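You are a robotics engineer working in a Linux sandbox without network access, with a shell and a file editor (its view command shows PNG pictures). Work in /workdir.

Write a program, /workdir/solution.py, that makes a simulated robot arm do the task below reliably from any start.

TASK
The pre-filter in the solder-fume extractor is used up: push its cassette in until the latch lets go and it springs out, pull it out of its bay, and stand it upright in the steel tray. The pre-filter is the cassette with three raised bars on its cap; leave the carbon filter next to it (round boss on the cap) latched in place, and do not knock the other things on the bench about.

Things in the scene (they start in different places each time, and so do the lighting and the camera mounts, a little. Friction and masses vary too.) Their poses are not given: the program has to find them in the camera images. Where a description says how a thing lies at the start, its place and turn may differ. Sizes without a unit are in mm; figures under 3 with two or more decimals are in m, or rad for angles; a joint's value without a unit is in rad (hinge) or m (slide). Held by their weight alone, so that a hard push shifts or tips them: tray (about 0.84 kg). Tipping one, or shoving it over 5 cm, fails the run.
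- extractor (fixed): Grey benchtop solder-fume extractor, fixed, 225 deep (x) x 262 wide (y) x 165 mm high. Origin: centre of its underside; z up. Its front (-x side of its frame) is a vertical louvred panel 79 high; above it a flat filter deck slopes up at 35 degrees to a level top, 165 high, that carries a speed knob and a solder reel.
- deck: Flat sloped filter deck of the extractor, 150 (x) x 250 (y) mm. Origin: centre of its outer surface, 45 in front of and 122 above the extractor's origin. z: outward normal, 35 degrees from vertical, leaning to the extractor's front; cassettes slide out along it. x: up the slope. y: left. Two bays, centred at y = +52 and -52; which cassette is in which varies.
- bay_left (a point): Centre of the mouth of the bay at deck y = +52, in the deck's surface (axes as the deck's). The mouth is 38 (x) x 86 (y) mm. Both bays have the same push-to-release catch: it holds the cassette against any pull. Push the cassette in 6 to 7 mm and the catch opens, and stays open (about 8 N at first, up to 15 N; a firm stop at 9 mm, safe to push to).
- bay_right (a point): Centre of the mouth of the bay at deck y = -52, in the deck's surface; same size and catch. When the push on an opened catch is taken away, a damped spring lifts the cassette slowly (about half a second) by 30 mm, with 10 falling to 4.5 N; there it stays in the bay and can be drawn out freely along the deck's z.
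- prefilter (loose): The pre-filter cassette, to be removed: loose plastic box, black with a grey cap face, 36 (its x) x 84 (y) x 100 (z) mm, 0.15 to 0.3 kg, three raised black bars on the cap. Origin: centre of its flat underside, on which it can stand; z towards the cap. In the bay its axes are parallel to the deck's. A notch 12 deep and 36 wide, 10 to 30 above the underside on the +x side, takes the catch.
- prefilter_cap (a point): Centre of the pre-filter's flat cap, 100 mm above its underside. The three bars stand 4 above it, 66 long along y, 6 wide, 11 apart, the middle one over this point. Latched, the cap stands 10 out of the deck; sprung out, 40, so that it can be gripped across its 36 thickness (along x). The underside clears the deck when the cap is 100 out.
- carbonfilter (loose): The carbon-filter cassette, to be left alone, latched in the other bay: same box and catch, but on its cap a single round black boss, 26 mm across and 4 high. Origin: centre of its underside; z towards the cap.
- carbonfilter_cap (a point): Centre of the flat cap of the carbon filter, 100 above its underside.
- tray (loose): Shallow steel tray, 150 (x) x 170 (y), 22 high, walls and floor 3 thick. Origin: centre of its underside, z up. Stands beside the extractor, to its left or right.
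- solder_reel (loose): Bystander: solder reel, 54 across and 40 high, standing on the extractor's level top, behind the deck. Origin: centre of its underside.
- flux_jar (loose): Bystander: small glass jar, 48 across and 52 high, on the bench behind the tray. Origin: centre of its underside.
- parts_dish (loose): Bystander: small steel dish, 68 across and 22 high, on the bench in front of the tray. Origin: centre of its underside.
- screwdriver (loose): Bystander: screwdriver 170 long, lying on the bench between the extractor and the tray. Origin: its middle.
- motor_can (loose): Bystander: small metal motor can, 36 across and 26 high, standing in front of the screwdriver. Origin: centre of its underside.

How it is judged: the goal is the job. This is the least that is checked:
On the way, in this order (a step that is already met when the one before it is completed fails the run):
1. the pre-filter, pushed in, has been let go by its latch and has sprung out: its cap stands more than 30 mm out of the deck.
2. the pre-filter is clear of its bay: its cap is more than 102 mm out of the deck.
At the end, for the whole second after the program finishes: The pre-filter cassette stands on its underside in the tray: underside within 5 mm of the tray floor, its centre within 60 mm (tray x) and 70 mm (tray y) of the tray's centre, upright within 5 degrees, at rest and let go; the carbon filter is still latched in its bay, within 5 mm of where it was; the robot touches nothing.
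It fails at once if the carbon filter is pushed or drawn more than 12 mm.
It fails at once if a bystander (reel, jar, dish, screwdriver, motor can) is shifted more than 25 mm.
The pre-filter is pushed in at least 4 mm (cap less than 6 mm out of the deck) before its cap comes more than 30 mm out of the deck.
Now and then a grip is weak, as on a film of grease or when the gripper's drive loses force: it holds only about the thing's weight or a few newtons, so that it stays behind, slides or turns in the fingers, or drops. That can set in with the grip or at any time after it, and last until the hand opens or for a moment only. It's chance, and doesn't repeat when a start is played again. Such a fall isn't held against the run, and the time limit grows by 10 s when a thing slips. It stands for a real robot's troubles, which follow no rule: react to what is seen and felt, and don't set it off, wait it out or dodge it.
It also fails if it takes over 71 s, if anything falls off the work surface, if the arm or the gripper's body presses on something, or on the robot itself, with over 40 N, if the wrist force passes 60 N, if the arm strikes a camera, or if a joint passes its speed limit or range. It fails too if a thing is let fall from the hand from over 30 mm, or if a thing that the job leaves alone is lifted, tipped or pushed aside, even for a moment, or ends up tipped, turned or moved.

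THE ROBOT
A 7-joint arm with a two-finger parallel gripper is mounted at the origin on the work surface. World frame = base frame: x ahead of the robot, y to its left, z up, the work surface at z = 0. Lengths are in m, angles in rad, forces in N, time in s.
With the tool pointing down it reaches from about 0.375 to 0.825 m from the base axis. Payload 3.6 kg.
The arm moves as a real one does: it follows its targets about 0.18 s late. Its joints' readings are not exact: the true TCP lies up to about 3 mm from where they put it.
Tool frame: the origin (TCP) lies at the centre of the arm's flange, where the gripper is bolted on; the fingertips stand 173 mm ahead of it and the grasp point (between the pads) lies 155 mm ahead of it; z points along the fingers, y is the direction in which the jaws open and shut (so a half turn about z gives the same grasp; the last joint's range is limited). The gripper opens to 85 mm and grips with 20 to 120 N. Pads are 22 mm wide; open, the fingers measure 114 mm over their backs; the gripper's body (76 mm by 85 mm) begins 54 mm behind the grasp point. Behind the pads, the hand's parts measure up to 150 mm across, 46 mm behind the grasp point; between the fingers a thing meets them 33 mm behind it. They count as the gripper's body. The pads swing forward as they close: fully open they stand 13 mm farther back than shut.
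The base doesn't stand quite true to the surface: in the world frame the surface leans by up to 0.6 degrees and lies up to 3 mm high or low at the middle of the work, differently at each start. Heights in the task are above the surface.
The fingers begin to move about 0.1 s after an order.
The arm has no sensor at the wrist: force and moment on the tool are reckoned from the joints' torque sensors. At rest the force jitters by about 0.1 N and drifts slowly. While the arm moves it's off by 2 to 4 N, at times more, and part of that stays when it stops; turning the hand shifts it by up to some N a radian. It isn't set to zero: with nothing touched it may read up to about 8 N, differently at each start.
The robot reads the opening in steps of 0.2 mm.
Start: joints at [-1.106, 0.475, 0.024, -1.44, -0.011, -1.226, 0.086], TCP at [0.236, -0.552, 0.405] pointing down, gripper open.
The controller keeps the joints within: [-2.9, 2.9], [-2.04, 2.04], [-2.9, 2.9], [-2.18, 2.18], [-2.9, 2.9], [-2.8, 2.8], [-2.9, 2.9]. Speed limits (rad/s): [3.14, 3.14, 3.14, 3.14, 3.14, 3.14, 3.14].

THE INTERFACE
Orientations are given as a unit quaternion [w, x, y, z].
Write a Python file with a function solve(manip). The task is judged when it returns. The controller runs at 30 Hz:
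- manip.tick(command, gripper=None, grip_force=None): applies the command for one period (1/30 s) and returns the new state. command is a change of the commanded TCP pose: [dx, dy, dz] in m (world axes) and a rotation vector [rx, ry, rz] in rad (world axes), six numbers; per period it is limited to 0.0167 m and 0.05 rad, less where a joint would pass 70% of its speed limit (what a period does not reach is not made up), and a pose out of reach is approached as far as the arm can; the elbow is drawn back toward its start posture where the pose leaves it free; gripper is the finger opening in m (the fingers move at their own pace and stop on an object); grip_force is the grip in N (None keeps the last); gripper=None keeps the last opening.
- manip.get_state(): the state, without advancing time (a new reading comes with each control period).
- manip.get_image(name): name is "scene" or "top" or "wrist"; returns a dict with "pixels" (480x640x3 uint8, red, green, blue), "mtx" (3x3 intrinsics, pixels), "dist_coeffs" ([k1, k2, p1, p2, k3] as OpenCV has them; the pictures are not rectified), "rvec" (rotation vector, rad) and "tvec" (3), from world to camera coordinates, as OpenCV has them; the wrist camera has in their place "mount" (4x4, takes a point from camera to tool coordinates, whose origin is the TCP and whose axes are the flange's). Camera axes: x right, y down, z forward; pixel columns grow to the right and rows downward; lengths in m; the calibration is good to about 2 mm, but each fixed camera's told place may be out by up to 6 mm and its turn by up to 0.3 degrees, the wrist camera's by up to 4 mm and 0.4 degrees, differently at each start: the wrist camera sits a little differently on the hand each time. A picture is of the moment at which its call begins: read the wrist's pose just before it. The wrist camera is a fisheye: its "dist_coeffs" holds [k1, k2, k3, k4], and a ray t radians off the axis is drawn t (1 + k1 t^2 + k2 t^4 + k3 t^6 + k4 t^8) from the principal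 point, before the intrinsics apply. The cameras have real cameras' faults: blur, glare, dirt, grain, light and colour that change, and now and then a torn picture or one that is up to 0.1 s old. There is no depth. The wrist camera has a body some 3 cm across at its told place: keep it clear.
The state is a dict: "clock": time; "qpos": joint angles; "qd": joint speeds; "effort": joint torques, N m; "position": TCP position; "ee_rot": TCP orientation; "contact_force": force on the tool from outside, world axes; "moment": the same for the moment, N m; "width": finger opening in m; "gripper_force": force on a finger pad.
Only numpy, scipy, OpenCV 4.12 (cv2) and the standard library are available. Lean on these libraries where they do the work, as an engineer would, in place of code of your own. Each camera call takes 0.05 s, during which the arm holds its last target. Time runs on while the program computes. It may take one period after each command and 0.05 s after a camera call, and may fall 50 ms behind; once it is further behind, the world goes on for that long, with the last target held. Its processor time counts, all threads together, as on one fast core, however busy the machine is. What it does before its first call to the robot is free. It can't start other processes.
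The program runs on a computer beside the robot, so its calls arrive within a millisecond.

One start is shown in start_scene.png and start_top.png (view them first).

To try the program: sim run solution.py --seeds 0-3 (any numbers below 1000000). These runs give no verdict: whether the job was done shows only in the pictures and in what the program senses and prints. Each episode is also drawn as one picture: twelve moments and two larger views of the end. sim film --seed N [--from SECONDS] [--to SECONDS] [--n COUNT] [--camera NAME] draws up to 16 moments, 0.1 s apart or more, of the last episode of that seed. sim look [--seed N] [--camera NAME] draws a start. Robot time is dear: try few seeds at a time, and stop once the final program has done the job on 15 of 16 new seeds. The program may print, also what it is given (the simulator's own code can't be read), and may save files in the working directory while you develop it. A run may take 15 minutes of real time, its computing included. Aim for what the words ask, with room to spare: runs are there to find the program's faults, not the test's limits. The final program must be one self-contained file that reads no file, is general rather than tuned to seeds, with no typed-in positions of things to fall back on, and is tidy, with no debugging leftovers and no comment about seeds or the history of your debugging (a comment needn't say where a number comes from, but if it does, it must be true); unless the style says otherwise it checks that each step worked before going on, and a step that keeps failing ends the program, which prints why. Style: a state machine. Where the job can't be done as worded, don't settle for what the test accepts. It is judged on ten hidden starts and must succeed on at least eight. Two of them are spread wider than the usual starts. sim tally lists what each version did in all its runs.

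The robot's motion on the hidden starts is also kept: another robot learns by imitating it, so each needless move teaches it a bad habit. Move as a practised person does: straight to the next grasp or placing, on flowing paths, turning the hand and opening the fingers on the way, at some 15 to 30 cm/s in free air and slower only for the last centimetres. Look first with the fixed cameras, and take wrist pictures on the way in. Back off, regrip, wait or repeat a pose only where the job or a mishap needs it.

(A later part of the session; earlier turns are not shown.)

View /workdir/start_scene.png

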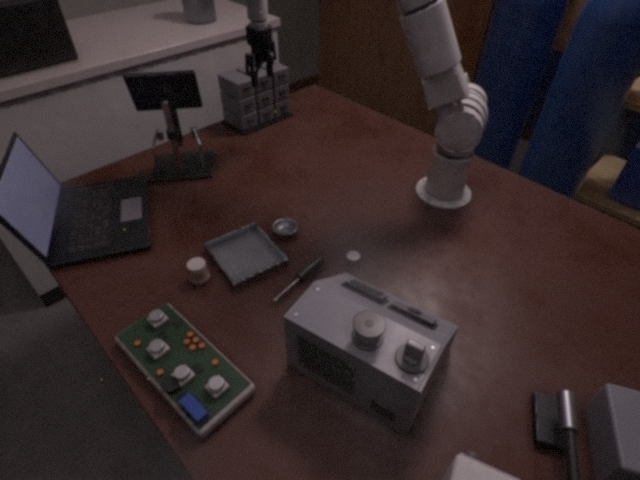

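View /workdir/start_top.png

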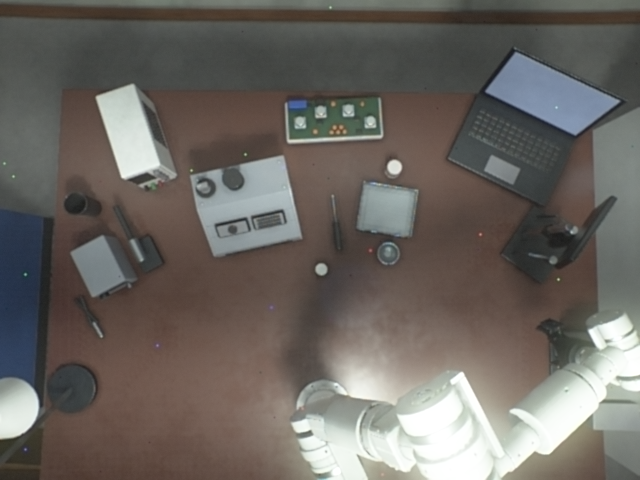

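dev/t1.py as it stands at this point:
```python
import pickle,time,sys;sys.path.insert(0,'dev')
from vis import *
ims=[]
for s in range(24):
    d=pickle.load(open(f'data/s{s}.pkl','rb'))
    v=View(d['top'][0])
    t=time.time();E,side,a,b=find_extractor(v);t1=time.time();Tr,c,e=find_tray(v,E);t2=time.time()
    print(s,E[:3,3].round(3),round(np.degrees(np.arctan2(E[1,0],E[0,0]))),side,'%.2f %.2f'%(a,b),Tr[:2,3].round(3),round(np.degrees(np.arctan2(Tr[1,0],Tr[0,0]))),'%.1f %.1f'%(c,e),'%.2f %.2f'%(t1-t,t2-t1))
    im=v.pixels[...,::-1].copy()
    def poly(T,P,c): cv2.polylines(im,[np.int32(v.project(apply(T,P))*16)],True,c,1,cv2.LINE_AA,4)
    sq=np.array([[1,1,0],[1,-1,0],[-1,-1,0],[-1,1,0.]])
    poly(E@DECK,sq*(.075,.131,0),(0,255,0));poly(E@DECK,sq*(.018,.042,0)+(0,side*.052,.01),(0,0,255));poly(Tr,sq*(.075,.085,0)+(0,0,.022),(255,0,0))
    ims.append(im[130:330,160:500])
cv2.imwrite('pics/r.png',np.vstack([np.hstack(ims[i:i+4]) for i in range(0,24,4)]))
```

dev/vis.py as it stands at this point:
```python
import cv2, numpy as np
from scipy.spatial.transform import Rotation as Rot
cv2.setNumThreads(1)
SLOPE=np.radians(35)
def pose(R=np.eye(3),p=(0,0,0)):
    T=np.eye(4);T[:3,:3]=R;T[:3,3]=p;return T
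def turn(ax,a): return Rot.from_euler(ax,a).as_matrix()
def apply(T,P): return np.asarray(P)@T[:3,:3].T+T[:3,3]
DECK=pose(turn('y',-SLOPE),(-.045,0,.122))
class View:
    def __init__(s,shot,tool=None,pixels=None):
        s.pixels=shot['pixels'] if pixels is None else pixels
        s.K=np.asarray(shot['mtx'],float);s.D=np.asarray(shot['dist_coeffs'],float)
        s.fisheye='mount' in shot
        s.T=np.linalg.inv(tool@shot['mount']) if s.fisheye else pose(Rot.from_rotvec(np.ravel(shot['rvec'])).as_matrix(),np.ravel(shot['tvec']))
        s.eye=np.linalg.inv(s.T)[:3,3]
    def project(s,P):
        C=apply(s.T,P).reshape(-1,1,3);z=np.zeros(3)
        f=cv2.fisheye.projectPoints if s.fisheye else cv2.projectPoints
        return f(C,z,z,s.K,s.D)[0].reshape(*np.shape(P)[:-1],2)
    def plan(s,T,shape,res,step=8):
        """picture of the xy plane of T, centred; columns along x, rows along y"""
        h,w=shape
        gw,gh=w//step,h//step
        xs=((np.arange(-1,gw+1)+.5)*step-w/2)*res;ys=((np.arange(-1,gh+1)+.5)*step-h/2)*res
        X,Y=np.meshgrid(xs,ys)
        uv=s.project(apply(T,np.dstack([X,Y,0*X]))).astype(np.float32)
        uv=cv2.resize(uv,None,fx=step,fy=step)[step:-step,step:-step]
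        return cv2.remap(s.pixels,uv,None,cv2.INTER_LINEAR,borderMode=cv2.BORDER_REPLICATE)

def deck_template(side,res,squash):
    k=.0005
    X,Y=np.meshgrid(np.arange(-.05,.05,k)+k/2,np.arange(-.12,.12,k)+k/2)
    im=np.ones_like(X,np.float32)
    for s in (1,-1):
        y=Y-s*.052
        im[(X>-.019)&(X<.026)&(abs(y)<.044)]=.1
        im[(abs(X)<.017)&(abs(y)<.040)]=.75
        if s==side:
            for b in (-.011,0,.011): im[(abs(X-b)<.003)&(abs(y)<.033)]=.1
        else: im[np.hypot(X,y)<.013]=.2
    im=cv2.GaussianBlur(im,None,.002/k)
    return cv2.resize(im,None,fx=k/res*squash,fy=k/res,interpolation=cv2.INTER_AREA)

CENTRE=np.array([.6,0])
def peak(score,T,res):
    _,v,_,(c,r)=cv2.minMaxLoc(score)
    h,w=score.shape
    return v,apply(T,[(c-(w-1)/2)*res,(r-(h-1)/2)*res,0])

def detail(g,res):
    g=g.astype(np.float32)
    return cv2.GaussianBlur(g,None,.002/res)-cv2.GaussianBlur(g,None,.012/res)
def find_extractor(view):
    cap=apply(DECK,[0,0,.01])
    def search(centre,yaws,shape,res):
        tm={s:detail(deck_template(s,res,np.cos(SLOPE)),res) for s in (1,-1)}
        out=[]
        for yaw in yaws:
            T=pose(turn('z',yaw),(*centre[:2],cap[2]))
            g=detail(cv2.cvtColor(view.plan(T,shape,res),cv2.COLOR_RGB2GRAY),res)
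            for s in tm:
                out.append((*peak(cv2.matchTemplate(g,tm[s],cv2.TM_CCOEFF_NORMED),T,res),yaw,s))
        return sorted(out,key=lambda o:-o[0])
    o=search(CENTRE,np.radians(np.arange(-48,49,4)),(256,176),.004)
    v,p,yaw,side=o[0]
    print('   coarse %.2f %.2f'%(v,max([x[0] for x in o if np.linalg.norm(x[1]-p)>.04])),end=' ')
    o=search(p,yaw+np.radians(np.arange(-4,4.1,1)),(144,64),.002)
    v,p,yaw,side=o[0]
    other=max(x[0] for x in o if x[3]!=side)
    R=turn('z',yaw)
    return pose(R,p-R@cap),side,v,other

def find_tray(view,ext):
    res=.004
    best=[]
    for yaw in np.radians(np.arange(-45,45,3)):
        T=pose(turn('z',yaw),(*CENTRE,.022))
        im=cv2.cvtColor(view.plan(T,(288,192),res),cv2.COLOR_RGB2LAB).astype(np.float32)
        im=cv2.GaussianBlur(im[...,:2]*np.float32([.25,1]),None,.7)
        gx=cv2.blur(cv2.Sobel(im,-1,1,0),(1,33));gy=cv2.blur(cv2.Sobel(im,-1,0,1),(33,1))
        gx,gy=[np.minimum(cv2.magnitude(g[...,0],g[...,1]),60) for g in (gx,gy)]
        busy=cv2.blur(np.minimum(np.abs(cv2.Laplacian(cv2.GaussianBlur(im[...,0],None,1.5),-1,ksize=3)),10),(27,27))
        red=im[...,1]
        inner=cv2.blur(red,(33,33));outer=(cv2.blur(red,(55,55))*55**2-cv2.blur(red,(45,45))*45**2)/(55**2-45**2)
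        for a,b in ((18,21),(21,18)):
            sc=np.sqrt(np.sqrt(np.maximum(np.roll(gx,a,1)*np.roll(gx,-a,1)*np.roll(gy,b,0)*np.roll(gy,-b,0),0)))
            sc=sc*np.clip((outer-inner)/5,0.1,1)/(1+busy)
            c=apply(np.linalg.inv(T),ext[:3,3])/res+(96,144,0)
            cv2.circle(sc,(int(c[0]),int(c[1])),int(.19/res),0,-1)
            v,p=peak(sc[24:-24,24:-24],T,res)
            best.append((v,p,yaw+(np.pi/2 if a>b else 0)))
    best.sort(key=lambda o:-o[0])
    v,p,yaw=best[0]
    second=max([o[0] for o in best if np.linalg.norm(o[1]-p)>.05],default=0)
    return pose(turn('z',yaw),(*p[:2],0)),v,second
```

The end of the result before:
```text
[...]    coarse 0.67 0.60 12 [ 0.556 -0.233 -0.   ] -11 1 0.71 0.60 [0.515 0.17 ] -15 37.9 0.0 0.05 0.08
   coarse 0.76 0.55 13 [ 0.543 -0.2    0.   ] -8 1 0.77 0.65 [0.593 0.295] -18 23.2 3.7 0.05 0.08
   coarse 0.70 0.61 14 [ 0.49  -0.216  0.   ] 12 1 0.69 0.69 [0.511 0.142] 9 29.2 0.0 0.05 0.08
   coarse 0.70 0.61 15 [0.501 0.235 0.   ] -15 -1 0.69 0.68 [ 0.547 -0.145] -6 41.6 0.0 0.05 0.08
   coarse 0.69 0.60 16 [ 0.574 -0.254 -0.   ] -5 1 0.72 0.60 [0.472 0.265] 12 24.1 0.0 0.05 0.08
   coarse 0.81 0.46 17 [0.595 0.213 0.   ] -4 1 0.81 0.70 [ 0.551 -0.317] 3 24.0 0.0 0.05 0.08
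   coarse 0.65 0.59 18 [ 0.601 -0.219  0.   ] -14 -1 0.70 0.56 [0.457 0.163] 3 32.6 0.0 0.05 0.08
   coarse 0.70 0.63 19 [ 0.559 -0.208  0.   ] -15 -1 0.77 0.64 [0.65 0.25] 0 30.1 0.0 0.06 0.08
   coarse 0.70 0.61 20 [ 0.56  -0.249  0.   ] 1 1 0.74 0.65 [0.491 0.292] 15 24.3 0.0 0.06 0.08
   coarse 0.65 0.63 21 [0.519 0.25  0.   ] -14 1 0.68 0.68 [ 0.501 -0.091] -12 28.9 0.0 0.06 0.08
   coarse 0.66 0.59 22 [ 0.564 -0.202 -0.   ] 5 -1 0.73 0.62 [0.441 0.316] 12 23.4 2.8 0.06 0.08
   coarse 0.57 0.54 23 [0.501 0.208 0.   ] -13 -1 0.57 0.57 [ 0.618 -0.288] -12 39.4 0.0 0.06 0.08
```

```bash
cd /workdir; python3 - <<'E'
s=open('dev/vis.py').read()
s=s.replace('''            g=detail(cv2.cvtColor(view.plan(T,shape,res),cv2.COLOR_RGB2GRAY),res)
            for s in tm:
                out.append((*peak(cv2.matchTemplate(g,tm[s],cv2.TM_CCOEFF_NORMED),T,res),yaw,s))
''','''            lab=cv2.cvtColor(view.plan(T,shape,res),cv2.COLOR_RGB2LAB).astype(np.float32)
            g=detail(lab[...,0],res)
            body=0
            if res>.003:
                b=np.ones((81,97),np.float32);b[8:-8,48-15:48+41]=0
                body=cv2.matchTemplate(cv2.copyMakeBorder(lab[...,1],40,40,48,48,cv2.BORDER_REPLICATE),b,cv2.TM_CCOEFF_NORMED)
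            for s in tm:
                sc=cv2.matchTemplate(g,tm[s],cv2.TM_CCOEFF_NORMED)
                if res>.003:
                    h,w=tm[s].shape
                    sc=sc+body[h//2:h//2+sc.shape[0],w//2:w//2+sc.shape[1]]
                out.append((*peak(sc,T,res),yaw,s))
''').replace("(144,64),.002","(136,56),.002")
open('dev/vis.py','w').write(s)
E
python3 dev/t1.py
```

```text
   coarse 1.62 0.97 0 [0.592 0.214 0.   ] -17 1 0.78 0.68 [ 0.549 -0.18 ] 6 32.1 0.0 0.20 0.09
   coarse 1.63 0.91 1 [ 0.551 -0.216 -0.   ] 16 -1 0.78 0.66 [0.665 0.279] -3 24.1 0.0 0.10 0.10
   coarse 1.59 0.84 2 [0.567 0.214 0.   ] -14 -1 0.78 0.65 [ 0.606 -0.134] -12 22.7 0.0 0.10 0.09
   coarse 1.45 1.04 3 [ 0.54  -0.232  0.   ] 3 1 0.61 0.49 [0.58  0.244] -18 26.3 0.0 0.09 0.08
   coarse 1.69 0.85 4 [0.605 0.222 0.   ] -15 -1 0.85 0.72 [ 0.639 -0.309] -12 22.4 0.0 0.09 0.08
   coarse 1.55 0.85 5 [ 0.535 -0.231  0.   ] -8 1 0.71 0.58 [0.667 0.161] -18 20.4 0.0 0.09 0.08
   coarse 1.67 0.86 6 [0.579 0.214 0.   ] -4 -1 0.81 0.68 [ 0.684 -0.125] -9 19.7 4.2 0.09 0.08
   coarse 1.50 0.99 7 [ 0.554 -0.209  0.   ] -10 1 0.69 0.58 [0.665 0.243] 15 31.4 0.0 0.09 0.08
   coarse 1.51 0.99 8 [0.569 0.246 0.   ] 10 1 0.68 0.55 [ 0.64  -0.116] -3 28.1 0.0 0.09 0.08
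   coarse 1.51 0.84 9 [ 0.59  -0.201  0.   ] 9 -1 0.70 0.58 [0.637 0.285] 15 36.7 0.0 0.09 0.08
   coarse 1.62 0.85 10 [0.611 0.208 0.   ] -12 -1 0.78 0.63 [ 0.633 -0.281] 12 29.2 0.0 0.09 0.08
   coarse 1.70 0.85 11 [ 0.543  0.222 -0.   ] -16 -1 0.84 0.70 [ 0.503 -0.215] -12 28.9 0.0 0.09 0.08
   coarse 1.52 0.88 12 [ 0.556 -0.233 -0.   ] -11 1 0.72 0.61 [0.515 0.17 ] -15 37.9 0.0 0.09 0.08
   coarse 1.61 0.82 13 [ 0.543 -0.2    0.   ] -8 1 0.78 0.66 [0.593 0.295] -18 23.2 3.7 0.10 0.08
   coarse 1.39 1.05 14 [ 0.576 -0.215  0.   ] 13 1 0.56 0.45 [0.511 0.142] 9 29.2 0.0 0.09 0.09
   coarse 1.50 1.05 15 [0.59  0.241 0.   ] -15 -1 0.63 0.51 [ 0.547 -0.145] -6 41.6 0.0 0.09 0.09
   coarse 1.54 0.90 16 [ 0.574 -0.254 -0.   ] -5 1 0.73 0.61 [0.472 0.265] 12 24.1 0.0 0.09 0.09
   coarse 1.70 0.84 17 [0.595 0.213 0.   ] -4 1 0.82 0.71 [ 0.551 -0.317] 3 24.0 0.0 0.10 0.09
   coarse 1.46 0.89 18 [ 0.601 -0.219  0.   ] -14 -1 0.70 0.57 [0.457 0.163] 3 32.6 0.0 0.10 0.09
   coarse 1.57 1.02 19 [ 0.559 -0.208  0.   ] -15 -1 0.78 0.64 [0.65 0.25] 0 30.1 0.0 0.10 0.09
   coarse 1.58 0.98 20 [ 0.56  -0.249  0.   ] 1 1 0.76 0.66 [0.491 0.292] 15 24.3 0.0 0.09 0.09
   coarse 1.36 0.90 21 [0.605 0.236 0.   ] -14 1 0.57 0.48 [ 0.501 -0.091] -12 28.9 0.0 0.09 0.08
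   coarse 1.52 1.02 22 [ 0.564 -0.202 -0.   ] 5 -1 0.74 0.63 [0.441 0.316] 12 23.4 2.8 0.09 0.08
   coarse 1.43 0.84 23 [0.593 0.228 0.   ] -13 -1 0.61 0.48 [ 0.618 -0.288] -12 39.4 0.0 0.09 0.08
```

```bash
cd /workdir; sed -i "/print('   coarse/d" dev/vis.py; cat > dev/probe_tail.py <<'E'
import pickle
def tool(s): return pose(Rot.from_quat(s['ee_rot'],scalar_first=True).as_matrix(),s['position'])
def solve(m):
    v=View(m.get_image('top'));E,side,a,b=find_extractor(v)
    log=[];pics=[];cmd=[tool(m.get_state())]
    def go(T,g=None,f=None):
        d=np.r_[T[:3,3]-cmd[0][:3,3],Rot.from_matrix(T[:3,:3]@cmd[0][:3,:3].T).as_rotvec()]
        s=m.tick(d,g,f);cmd[0]=T;log.append((s,T));return s
    def move(T,dur,g=None,f=None):
        A=cmd[0];rv=Rot.from_matrix(T[:3,:3]@A[:3,:3].T).as_rotvec()
        for u in np.linspace(0,1,int(dur*30)+1)[1:]:
            w=u*u*(3-2*u)
            go(pose(Rot.from_rotvec(rv*w).as_matrix()@A[:3,:3],A[:3,3]*(1-w)+T[:3,3]*w),g,f)
    def hold(t,g=None):
        for _ in range(int(t*30)): s=go(cmd[0],g)
        return s
    def pic():
        s=m.get_state();pics.append((s,m.get_image('wrist')))
    pic()
    B=E@DECK@pose(p=(0,side*.052,0))
    R=np.array([[0,-side,0],[-side,0,0],[0,0,-1.]])
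    at=lambda h:B@pose(R,(0,0,h+.173))
    move(at(.13),3.5);hold(.6);pic();hold(1,0);pic()
    move(at(.07),.8);hold(.5);pic()
    move(at(.03),.8);s=hold(.5);pic()
    f0=s['contact_force'];h=.03
    while h>-.008:
        h-=.0003;s=go(at(h))
        if (s['contact_force']-f0)@B[:3,2]>24:break
    hold(.5);pic()
    move(at(.06),.8);hold(1,.065);pic()
    pickle.dump(dict(log=log,pics=pics,E=E,side=side,B=B),open('/workdir/data/probe.pkl','wb'))
E
cat dev/vis.py dev/probe_tail.py > dev/probe.py; sim run dev/probe.py --seeds 5; ls pics
```

```text
seed 5: ran (15.18 s, 0.15 s of it while the program computed)
  peaks (forces smoothed over 0.04 s; joint_speed as a share of its limit): {'wrist_N': 44.65, 'joint_speed': 0.47}
seed 5 drawn, picture: /workdir/pics/film_25_5.png
1 run
film_25_5.png
look_1.png
look_2.png
look_3.png
look_4.png
m_scene0.png
m_scene1.png
m_top0.png
m_top1.png
r.png
w.png
```

```bash
cd /workdir; cp data/probe.pkl data/probe5.pkl; cat > dev/t2.py <<'E'
import pickle,sys;sys.path.insert(0,'dev')
from vis import *
np.set_printoptions(precision=2,suppress=True,linewidth=200)
d=pickle.load(open('data/probe5.pkl','rb'))
def tool(s): return pose(Rot.from_quat(s['ee_rot'],scalar_first=True).as_matrix(),s['position'])
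Bi=np.linalg.inv(d['B'])
for i,(s,T) in enumerate(d['log']):
    if i%6==0 or 235<i<380 and i%2==0:
        M=tool(s)
        print(i,'%.2f'%s['clock'],apply(Bi@T,[0,0,.173])*1e3,apply(Bi@M,[0,0,.173])*1e3,'%.2f'%np.degrees(Rot.from_matrix(M[:3,:3]@T[:3,:3].T).magnitude()),Bi[:3,:3]@s['contact_force'],'%.1f %.1f'%(s['width']*1e3,s['gripper_force']),s['qpos'])
ims=[p['pixels'][...,::-1] for s,p in d['pics'][1:]]
cv2.imwrite('pics/r.png',np.vstack([np.hstack(ims[:3]),np.hstack(ims[3:6])]))
E
python3 dev/t2.py
```

View /workdir/pics/r.png

View /workdir/pics/film_25_5.png

```text
0 0.28 [-103.05 -408.8   205.62] [-103.06 -408.92  205.65] 0.01 [-1.06 -1.99 -0.08] 85.4 0.0 [-1.1   0.48  0.03 -1.44 -0.01 -1.22  0.09]
6 0.48 [-101.94 -403.34  204.34] [-102.55 -409.01  206.39] 0.52 [-0.51 -0.78 -0.94] 85.4 0.0 [-1.1   0.47  0.03 -1.44 -0.01 -1.22  0.09]
12 0.68 [ -99.29 -390.5   201.34] [-103.75 -404.58  206.99] 1.12 [ 0.6  -3.35 -1.76] 85.4 0.0 [-1.1   0.46  0.02 -1.46  0.   -1.21  0.1 ]
18 0.88 [ -95.25 -371.31  196.92] [-104.01 -391.99  205.25] 1.60 [-1.07 -2.24 -1.32] 85.4 0.0 [-1.1   0.44  0.02 -1.49  0.02 -1.2   0.12]
24 1.08 [ -89.92 -346.85  191.38] [ -98.36 -370.3   199.46] 2.19 [ 0.58 -2.42 -0.99] 85.4 0.0 [-1.08  0.41  0.02 -1.54  0.05 -1.17  0.14]
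30 1.28 [ -83.47 -318.21  185.04] [ -92.38 -344.18  193.37] 2.70 [-0.55 -2.77 -0.32] 85.4 0.0 [-1.05  0.38  0.02 -1.6   0.09 -1.13  0.18]
36 1.48 [ -76.04 -286.43  178.23] [ -85.64 -315.08  186.94] 3.03 [-0.76 -3.17  0.44] 85.4 0.0 [-1.03  0.33  0.02 -1.66  0.13 -1.09  0.22]
42 1.68 [ -67.84 -252.58  171.24] [ -78.04 -283.08  180.14] 3.27 [ 0.98 -1.15 -1.01] 85.4 0.0 [-0.99  0.29  0.01 -1.73  0.18 -1.04  0.26]
48 1.88 [ -59.09 -217.65  164.33] [ -69.79 -249.15  173.25] 3.42 [-1.27 -2.47 -0.42] 85.4 0.0 [-0.96  0.24  0.01 -1.8   0.23 -0.98  0.31]
54 2.08 [ -50.04 -182.6   157.74] [ -60.98 -214.04  166.44] 3.51 [-1.59 -1.06  0.01] 85.4 0.0 [-0.91  0.19  0.01 -1.88  0.28 -0.92  0.37]
60 2.28 [ -40.97 -148.37  151.66] [ -51.22 -177.9   159.43] 3.58 [ 0.8  -1.97 -0.64] 85.4 0.0 [-0.86  0.14  0.02 -1.95  0.32 -0.86  0.43]
66 2.48 [ -32.18 -115.81  146.23] [ -42.12 -143.46  153.38] 3.49 [ 1.44 -1.69 -1.87] 85.4 0.0 [-0.81  0.09  0.03 -2.01  0.37 -0.79  0.49]
72 2.68 [-23.93 -85.77 141.55] [ -33.6  -111.24  148.16] 3.27 [-0.48 -3.5   0.44] 85.4 0.0 [-0.75  0.04  0.03 -2.07  0.4  -0.71  0.57]
78 2.88 [-16.52 -59.03 137.65] [-25.52 -81.3  143.54] 3.01 [-1.43 -2.05 -0.97] 85.4 0.0 [-0.68  0.01  0.04 -2.13  0.43 -0.64  0.65]
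84 3.08 [-10.19 -36.37 134.55] [-18.27 -54.55 139.67] 2.65 [-2.01 -0.41 -0.91] 85.4 0.0 [-0.55 -0.02 -0.02 -2.16  0.44 -0.57  0.74]
90 3.28 [ -5.2  -18.54 132.25] [-11.56 -31.95 137.76] 1.95 [-1.65 -3.24 -0.22] 85.4 0.0 [-0.29 -0.02 -0.2  -2.18  0.42 -0.5   0.85]
96 3.48 [ -1.76  -6.29 130.75] [ -6.89 -14.61 136.05] 1.37 [-0.52 -2.32 -1.9 ] 85.4 0.0 [ 0.   -0.01 -0.41 -2.18  0.4  -0.43  0.96]
102 3.68 [ -0.11  -0.41 130.05] [ -4.08  -3.16 134.46] 0.90 [-0.02 -2.24 -0.14] 85.4 0.0 [ 0.24  0.01 -0.59 -2.18  0.37 -0.39  1.05]
108 3.88 [  0.   0. 130.] [ -2.65   1.79 133.8 ] 0.69 [-1.02 -2.95  1.65] 85.4 0.0 [ 0.35  0.02 -0.68 -2.18  0.36 -0.37  1.09]
114 4.08 [  0.   0. 130.] [ -3.05   0.38 132.97] 0.46 [-0.17 -2.39  0.11] 85.4 0.0 [ 0.37  0.03 -0.69 -2.18  0.36 -0.36  1.09]
120 4.28 [  0.   0. 130.] [ -3.6   -0.83 132.42] 0.43 [-0.92 -2.79 -0.23] 85.4 0.0 [ 0.37  0.03 -0.69 -2.18  0.36 -0.36  1.09]
126 4.53 [  0.   0. 130.] [ -3.74  -1.05 132.2 ] 0.42 [ 0.02 -2.29  0.64] 82.1 0.0 [ 0.37  0.03 -0.69 -2.18  0.36 -0.36  1.09]
132 4.73 [  0.   0. 130.] [ -3.82  -1.35 132.21] 0.44 [ 0.68 -2.35  0.05] 54.1 0.0 [ 0.37  0.03 -0.69 -2.18  0.36 -0.36  1.09]
138 4.93 [  0.   0. 130.] [ -3.79  -1.65 132.24] 0.43 [-0.03 -2.63  0.09] 23.0 0.0 [ 0.37  0.03 -0.69 -2.18  0.36 -0.36  1.09]
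144 5.13 [  0.   0. 130.] [ -3.8   -1.72 132.25] 0.44 [ 0.11 -2.12  0.28] 0.0 0.0 [ 0.37  0.03 -0.69 -2.18  0.36 -0.36  1.09]
150 5.33 [  0.   0. 130.] [ -3.8   -1.73 132.26] 0.44 [ 0.28 -2.1   0.1 ] 0.0 0.0 [ 0.37  0.03 -0.69 -2.18  0.36 -0.36  1.09]
156 5.58 [  0.    -0.   125.56] [ -4.05  -2.21 132.08] 0.38 [ 0.52 -2.34 -1.  ] 0.0 0.0 [ 0.36  0.03 -0.69 -2.18  0.36 -0.36  1.09]
162 5.78 [  0.     0.   107.43] [ -5.26  -2.56 124.59] 0.43 [-0.5  -2.31  1.18] 0.0 0.0 [ 0.32  0.06 -0.68 -2.18  0.44 -0.35  1.01]
168 5.98 [ 0.    0.   85.56] [ -5.26  -2.34 106.65] 0.42 [-0.4  -0.78  0.39] 0.0 0.0 [ 0.23  0.11 -0.61 -2.17  0.58 -0.34  0.85]
174 6.18 [ 0.   -0.   71.18] [-5.34 -2.53 86.47] 0.45 [-1.87 -2.53  0.46] 0.0 0.0 [ 0.12  0.15 -0.53 -2.16  0.72 -0.33  0.71]
180 6.38 [ 0.  0. 70.] [-5.34 -3.01 74.91] 0.49 [-0.11 -1.4  -0.32] 0.0 0.0 [ 0.07  0.18 -0.49 -2.16  0.78 -0.32  0.64]
186 6.58 [ 0.  0. 70.] [-4.12 -2.38 72.76] 0.42 [-0.15 -1.25 -0.12] 0.0 0.0 [ 0.06  0.18 -0.48 -2.16  0.8  -0.32  0.62]
192 6.83 [ 0.   0.  69.8] [-3.53 -1.42 72.35] 0.37 [ 0.92 -2.71 -0.93] 0.0 0.0 [ 0.06  0.18 -0.48 -2.16  0.8  -0.32  0.62]
198 7.03 [ 0.    0.   61.78] [-3.38 -1.53 70.64] 0.38 [-1.41 -2.89 -0.94] 0.0 0.0 [ 0.05  0.19 -0.47 -2.16  0.81 -0.32  0.61]
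204 7.23 [ 0.    0.   47.51] [-3.38 -1.57 61.53] 0.39 [-1.19 -1.34  0.  ] 0.0 0.0 [ 0.01  0.2  -0.44 -2.15  0.86 -0.31  0.56]
210 7.43 [ 0.    0.   34.48] [-3.45 -1.68 47.88] 0.40 [-0.87 -1.33  0.31] 0.0 0.0 [-0.05  0.23 -0.38 -2.15  0.92 -0.29  0.49]
216 7.63 [ 0.  0. 30.] [-3.59 -1.83 36.5 ] 0.43 [-1.04 -1.49 -1.06] 0.0 0.0 [-0.1   0.25 -0.34 -2.15  0.98 -0.28  0.43]
222 7.83 [ 0.  0. 30.] [-3.52 -1.84 32.87] 0.42 [-2.18 -1.87 -0.6 ] 0.0 0.0 [-0.11  0.26 -0.33 -2.15  1.   -0.28  0.4 ]
228 8.03 [ 0.  0. 30.] [-3.42 -1.69 32.42] 0.41 [-2.13 -1.99 -0.23] 0.0 0.0 [-0.11  0.26 -0.32 -2.15  1.   -0.28  0.4 ]
234 8.28 [ 0.  -0.  28.8] [-3.45 -1.67 32.18] 0.41 [-2.31 -1.74 -0.08] 0.0 0.0 [-0.11  0.26 -0.32 -2.15  1.   -0.28  0.4 ]
236 8.35 [ 0.   0.  28.2] [-3.53 -1.65 31.82] 0.41 [-1.07 -1.54  0.05] 0.0 0.0 [-0.11  0.26 -0.32 -2.15  1.   -0.28  0.4 ]
238 8.42 [ 0.   0.  27.6] [-3.63 -1.65 31.35] 0.42 [-0.33 -1.41 -0.69] 0.0 0.0 [-0.12  0.26 -0.32 -2.15  1.01 -0.27  0.4 ]
240 8.48 [ 0.  0. 27.] [-3.44 -1.7  30.81] 0.41 [-0.53 -1.03 -0.84] 0.0 0.0 [-0.12  0.26 -0.32 -2.15  1.01 -0.27  0.39]
242 8.55 [ 0.   0.  26.4] [-3.41 -1.72 30.23] 0.41 [-0.02 -0.79 -0.49] 0.0 0.0 [-0.12  0.26 -0.32 -2.15  1.01 -0.27  0.39]
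244 8.62 [ 0.   0.  25.8] [-3.44 -1.73 29.65] 0.41 [-0.48 -1.09 -0.55] 0.0 0.0 [-0.12  0.26 -0.31 -2.15  1.01 -0.27  0.39]
246 8.68 [ 0.   0.  25.2] [-3.45 -1.74 29.05] 0.41 [ 0.26 -1.45 -0.51] 0.0 0.0 [-0.13  0.27 -0.31 -2.15  1.02 -0.27  0.38]
248 8.75 [ 0.   0.  24.6] [-3.46 -1.74 28.46] 0.41 [-0.45 -1.48  0.08] 0.0 0.0 [-0.13  0.27 -0.31 -2.15  1.02 -0.27  0.38]
250 8.82 [ 0. -0. 24.] [-3.47 -1.74 27.86] 0.41 [-0.83 -1.99  1.42] 0.0 0.0 [-0.13  0.27 -0.31 -2.15  1.02 -0.27  0.38]
252 8.88 [ 0.   0.  23.4] [-3.48 -1.74 27.26] 0.42 [-0.4  -2.32  0.39] 0.0 0.0 [-0.13  0.27 -0.31 -2.15  1.03 -0.27  0.37]
254 8.95 [ 0.  -0.  22.8] [-3.48 -1.74 26.66] 0.42 [-1.43 -2.36  0.11] 0.0 0.0 [-0.13  0.27 -0.3  -2.15  1.03 -0.27  0.37]
256 9.02 [ 0.  -0.  22.2] [-3.48 -1.74 26.06] 0.42 [-1.47 -2.32  0.38] 0.0 0.0 [-0.14  0.27 -0.3  -2.15  1.03 -0.27  0.37]
258 9.08 [ 0.  -0.  21.6] [-3.48 -1.73 25.47] 0.42 [-0.19 -1.06 -0.06] 0.0 0.0 [-0.14  0.27 -0.3  -2.15  1.03 -0.27  0.37]
260 9.15 [ 0.  0. 21.] [-3.48 -1.73 24.87] 0.42 [ 0.6  -0.24  1.09] 0.0 0.0 [-0.14  0.27 -0.3  -2.15  1.04 -0.27  0.36]
262 9.22 [ 0.   0.  20.4] [-3.48 -1.73 24.27] 0.42 [ 0.67 -0.86  0.29] 0.0 0.0 [-0.14  0.27 -0.29 -2.15  1.04 -0.27  0.36]
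264 9.28 [ 0.   0.  19.8] [-3.48 -1.73 23.66] 0.42 [ 1.01 -1.09  1.24] 0.0 0.0 [-0.15  0.28 -0.29 -2.15  1.04 -0.27  0.36]
266 9.35 [ 0.   0.  19.2] [-3.48 -1.73 23.07] 0.42 [ 1.65 -1.71  1.54] 0.0 0.0 [-0.15  0.28 -0.29 -2.15  1.05 -0.26  0.35]
268 9.42 [ 0.   0.  18.6] [-3.48 -1.73 22.47] 0.41 [ 0.83 -1.56  0.97] 0.0 0.0 [-0.15  0.28 -0.29 -2.14  1.05 -0.26  0.35]
270 9.48 [ 0.  0. 18.] [-3.48 -1.73 21.87] 0.42 [ 0.15 -2.23  1.18] 0.0 0.0 [-0.15  0.28 -0.29 -2.14  1.05 -0.26  0.35]
272 9.55 [ 0.  -0.  17.4] [-3.48 -1.73 21.27] 0.42 [-0.3  -2.33  0.65] 0.0 0.0 [-0.16  0.28 -0.28 -2.14  1.05 -0.26  0.34]
274 9.62 [ 0.  -0.  16.8] [-3.48 -1.73 20.67] 0.42 [ 0.71 -2.06  1.24] 0.0 0.0 [-0.16  0.28 -0.28 -2.14  1.06 -0.26  0.34]
276 9.68 [ 0.  -0.  16.2] [-3.48 -1.73 20.07] 0.42 [ 0.51 -1.5   0.33] 0.0 0.0 [-0.16  0.28 -0.28 -2.14  1.06 -0.26  0.34]
278 9.75 [ 0.  -0.  15.6] [-3.48 -1.73 19.47] 0.42 [ 0.31 -1.41  0.14] 0.0 0.0 [-0.16  0.28 -0.28 -2.14  1.06 -0.26  0.33]
280 9.82 [ 0. -0. 15.] [-3.48 -1.73 18.87] 0.42 [ 0.02 -0.28 -0.03] 0.0 0.0 [-0.16  0.28 -0.27 -2.14  1.07 -0.26  0.33]
282 9.88 [ 0.  -0.  14.4] [-3.48 -1.73 18.27] 0.42 [-0.43 -1.    0.2 ] 0.0 0.0 [-0.17  0.29 -0.27 -2.14  1.07 -0.26  0.33]
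284 9.95 [ 0.  -0.  13.8] [-3.48 -1.73 17.67] 0.42 [ 0.12 -1.49 -1.01] 0.0 0.0 [-0.17  0.29 -0.27 -2.14  1.07 -0.26  0.32]
286 10.02 [ 0.   0.  13.2] [-3.48 -1.73 17.06] 0.42 [ 0.38 -2.17 -1.44] 0.0 0.0 [-0.17  0.29 -0.27 -2.14  1.07 -0.26  0.32]
288 10.08 [ 0.   0.  12.6] [-3.48 -1.73 16.47] 0.42 [-0.28 -1.92 -1.59] 0.0 0.0 [-0.17  0.29 -0.27 -2.14  1.08 -0.26  0.32]
290 10.15 [ 0.  0. 12.] [-3.49 -1.73 15.87] 0.42 [-0.15 -1.52 -2.54] 0.0 0.0 [-0.18  0.29 -0.26 -2.14  1.08 -0.26  0.31]
292 10.22 [ 0.   0.  11.4] [-3.49 -1.73 15.27] 0.42 [ 0.17 -1.47 -1.73] 0.0 0.0 [-0.18  0.29 -0.26 -2.14  1.08 -0.26  0.31]
294 10.28 [ 0.   0.  10.8] [-3.48 -1.73 14.67] 0.42 [-0.1  -1.97 -2.02] 0.0 0.0 [-0.18  0.29 -0.26 -2.14  1.09 -0.25  0.31]
296 10.35 [ 0.   0.  10.2] [-3.56 -1.75 14.26] 0.40 [-0.13 -0.68  6.93] 0.0 4.1 [-0.18  0.29 -0.26 -2.14  1.09 -0.25  0.3 ]
298 10.42 [ 0.  -0.   9.6] [-3.57 -1.75 13.78] 0.39 [-0.1  -0.39  6.99] 0.0 4.2 [-0.18  0.29 -0.25 -2.14  1.09 -0.25  0.3 ]
300 10.48 [ 0. -0.  9.] [-3.54 -1.74 13.22] 0.38 [-0.87  0.85  7.  ] 0.0 4.3 [-0.19  0.3  -0.25 -2.14  1.09 -0.25  0.3 ]
302 10.55 [ 0.  -0.   8.4] [-3.55 -1.74 12.64] 0.37 [-1.19  0.76  7.32] 0.0 4.3 [-0.19  0.3  -0.25 -2.14  1.1  -0.25  0.29]
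304 10.62 [ 0.  -0.   7.8] [-3.55 -1.73 12.04] 0.37 [-1.08  0.07  7.91] 0.0 4.4 [-0.19  0.3  -0.25 -2.14  1.1  -0.25  0.29]
306 10.68 [0.  0.  7.2] [-3.8  -2.   11.52] 0.32 [-2.   -0.88  8.93] 0.0 4.7 [-0.19  0.3  -0.25 -2.14  1.1  -0.25  0.29]
308 10.75 [0.  0.  6.6] [-4.05 -2.24 10.99] 0.34 [-1.63 -1.24 11.37] 0.0 5.7 [-0.2   0.3  -0.24 -2.14  1.1  -0.25  0.29]
310 10.82 [0. 0. 6.] [-4.24 -2.43 10.45] 0.36 [-1.3   0.26 12.95] 0.0 6.1 [-0.2   0.3  -0.24 -2.14  1.1  -0.25  0.28]
312 10.88 [0.  0.  5.4] [-4.32 -2.47  9.88] 0.36 [-1.1  -0.79 13.56] 0.0 6.1 [-0.2   0.3  -0.24 -2.14  1.11 -0.25  0.28]
314 10.95 [0.  0.  4.8] [-4.32 -2.5   9.3 ] 0.37 [-1.18 -0.44 13.03] 0.0 6.2 [-0.2   0.3  -0.24 -2.14  1.11 -0.25  0.28]
316 11.02 [0.  0.  4.2] [-4.33 -2.49  8.71] 0.37 [-2.21 -0.79 12.88] 0.0 6.3 [-0.21  0.3  -0.23 -2.14  1.11 -0.25  0.27]
318 11.08 [0.  0.  3.6] [-4.32 -2.49  8.11] 0.38 [-1.3  -0.41 12.22] 0.0 6.3 [-0.21  0.3  -0.23 -2.14  1.12 -0.25  0.27]
320 11.15 [ 0. -0.  3.] [-4.33 -2.48  7.51] 0.38 [-2.35 -0.4  11.8 ] 0.0 6.4 [-0.21  0.31 -0.23 -2.14  1.12 -0.25  0.27]
322 11.22 [ 0.  -0.   2.4] [-4.33 -2.47  6.92] 0.38 [-1.43 -0.91 11.74] 0.0 6.4 [-0.21  0.31 -0.23 -2.14  1.12 -0.25  0.26]
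324 11.28 [ 0.  -0.   1.8] [-4.33 -2.47  6.32] 0.39 [-1.79 -0.52 11.98] 0.0 6.5 [-0.21  0.31 -0.23 -2.14  1.12 -0.24  0.26]
326 11.35 [ 0.  -0.   1.2] [-4.33 -2.46  5.73] 0.39 [-1.89  0.02 10.57] 0.0 6.5 [-0.22  0.31 -0.22 -2.14  1.13 -0.24  0.26]
328 11.42 [ 0.  -0.   0.6] [-4.33 -2.46  5.13] 0.39 [-2.04  1.2  11.37] 0.0 6.6 [-0.22  0.31 -0.22 -2.14  1.13 -0.24  0.25]
330 11.48 [ 0. -0.  0.] [-4.31 -2.52  4.84] 0.39 [-2.4   2.71 25.88] 0.0 13.5 [-0.22  0.31 -0.22 -2.14  1.13 -0.24  0.25]
332 11.55 [ 0. -0.  0.] [-4.29 -2.6   4.73] 0.37 [-1.99  4.43 33.31] 0.0 17.2 [-0.22  0.31 -0.22 -2.14  1.14 -0.24  0.25]
334 11.62 [ 0. -0.  0.] [-4.3  -2.74  4.65] 0.37 [-2.66  6.6  38.73] 0.0 19.8 [-0.22  0.31 -0.22 -2.14  1.14 -0.24  0.24]
336 11.68 [ 0. -0.  0.] [-4.27 -2.75  4.61] 0.37 [-3.36  7.06 41.39] 0.0 21.0 [-0.22  0.31 -0.22 -2.14  1.14 -0.24  0.24]
338 11.75 [ 0. -0.  0.] [-4.25 -2.76  4.6 ] 0.36 [-4.23  7.14 42.72] 0.0 21.5 [-0.22  0.31 -0.22 -2.14  1.14 -0.24  0.24]
340 11.82 [ 0. -0.  0.] [-4.24 -2.76  4.59] 0.36 [-4.36  7.22 43.02] 0.0 21.7 [-0.22  0.31 -0.22 -2.14  1.14 -0.24  0.24]
342 11.88 [ 0. -0.  0.] [-4.24 -2.76  4.59] 0.36 [-4.36  7.41 43.46] 0.0 21.8 [-0.22  0.31 -0.22 -2.14  1.14 -0.24  0.24]
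344 11.95 [ 0. -0.  0.] [-4.24 -2.76  4.59] 0.36 [-4.68  7.44 43.22] 0.0 21.8 [-0.22  0.31 -0.22 -2.14  1.14 -0.24  0.24]
346 12.07 [0.  0.  0.3] [-4.24 -2.76  4.59] 0.36 [-4.41  7.37 43.32] 0.0 21.9 [-0.22  0.31 -0.22 -2.14  1.14 -0.24  0.24]
348 12.13 [0.   0.   2.58] [-4.24 -2.76  4.58] 0.36 [-4.42  7.35 43.24] 0.0 21.8 [-0.22  0.31 -0.22 -2.14  1.14 -0.24  0.24]
350 12.20 [0.   0.   6.73] [-4.26 -2.76  4.64] 0.38 [-3.27  7.52 39.65] 0.0 20.0 [-0.22  0.31 -0.22 -2.14  1.14 -0.24  0.24]
352 12.27 [ 0.   -0.   12.34] [-4.43 -2.61  4.96] 0.43 [-0.95  0.13 18.83] 0.0 9.5 [-0.22  0.31 -0.22 -2.14  1.13 -0.24  0.25]
354 12.33 [ 0.   -0.   18.98] [-4.43 -2.68  6.75] 0.63 [-2.3  -0.48  7.03] 0.0 3.6 [-0.21  0.31 -0.23 -2.14  1.12 -0.25  0.27]
356 12.40 [ 0.    0.   26.26] [-4.2  -2.73 10.81] 0.61 [-1.54 -0.97  3.29] 0.0 2.8 [-0.19  0.3  -0.25 -2.14  1.1  -0.25  0.29]
358 12.47 [ 0.    0.   33.74] [-3.28 -2.76 16.25] 0.51 [-2.5   0.98  2.67] 0.0 2.0 [-0.17  0.29 -0.27 -2.14  1.07 -0.26  0.32]
360 12.53 [ 0.   -0.   41.02] [-2.15 -2.83 22.67] 0.41 [-1.89 -1.72  3.17] 0.0 1.2 [-0.14  0.28 -0.3  -2.14  1.04 -0.27  0.36]
362 12.60 [ 0.    0.   47.66] [-1.75 -2.88 29.6 ] 0.39 [-0.03 -2.75  2.09] 0.0 0.6 [-0.11  0.27 -0.33 -2.14  1.01 -0.27  0.39]
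364 12.67 [ 0.    0.   53.27] [-1.24 -2.87 36.59] 0.45 [-0.43 -3.04 -2.26] 0.0 0.0 [-0.08  0.26 -0.35 -2.14  0.98 -0.28  0.43]
366 12.73 [ 0.   -0.   57.42] [-1.01 -2.81 43.26] 0.47 [-1.95 -0.63 -0.82] 0.0 0.0 [-0.06  0.24 -0.38 -2.14  0.95 -0.29  0.47]
368 12.80 [ 0.   0.  59.7] [-0.88 -2.77 49.16] 0.50 [ 0.1  -2.33  1.72] 0.0 0.0 [-0.03  0.23 -0.4  -2.14  0.92 -0.3   0.5 ]
370 12.87 [ 0.  0. 60.] [-0.78 -2.74 53.84] 0.52 [ 0.1  -1.17 -1.51] 0.0 0.0 [-0.01  0.22 -0.42 -2.15  0.9  -0.3   0.52]
372 12.93 [ 0.  0. 60.] [-1.1  -2.66 57.1 ] 0.51 [-0.01 -1.18 -1.62] 0.0 0.0 [ 0.    0.22 -0.43 -2.15  0.88 -0.31  0.54]
374 13.00 [ 0.  0. 60.] [-1.83 -2.53 59.16] 0.50 [-0.83 -2.03 -1.39] 8.4 0.0 [ 0.01  0.21 -0.44 -2.15  0.87 -0.31  0.55]
376 13.07 [ 0.  0. 60.] [-2.37 -2.38 60.38] 0.49 [-0.88 -1.84 -0.98] 18.3 0.0 [ 0.02  0.21 -0.45 -2.15  0.87 -0.31  0.55]
378 13.13 [ 0.  0. 60.] [-2.72 -2.23 61.1 ] 0.48 [-1.98 -2.98 -2.14] 28.3 0.0 [ 0.02  0.21 -0.45 -2.15  0.87 -0.31  0.55]
384 13.33 [ 0.  0. 60.] [-3.19 -1.9  61.99] 0.44 [-0.25 -3.   -2.66] 58.0 0.0 [ 0.02  0.21 -0.45 -2.15  0.86 -0.31  0.56]
390 13.53 [ 0.  0. 60.] [-3.35 -1.75 62.23] 0.42 [-1.52 -3.15 -2.93] 65.0 0.0 [ 0.02  0.21 -0.45 -2.15  0.86 -0.31  0.56]
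396 13.73 [ 0.  0. 60.] [-3.42 -1.71 62.29] 0.42 [-1.42 -3.37 -2.64] 65.0 0.0 [ 0.02  0.21 -0.45 -2.15  0.86 -0.31  0.56]
```

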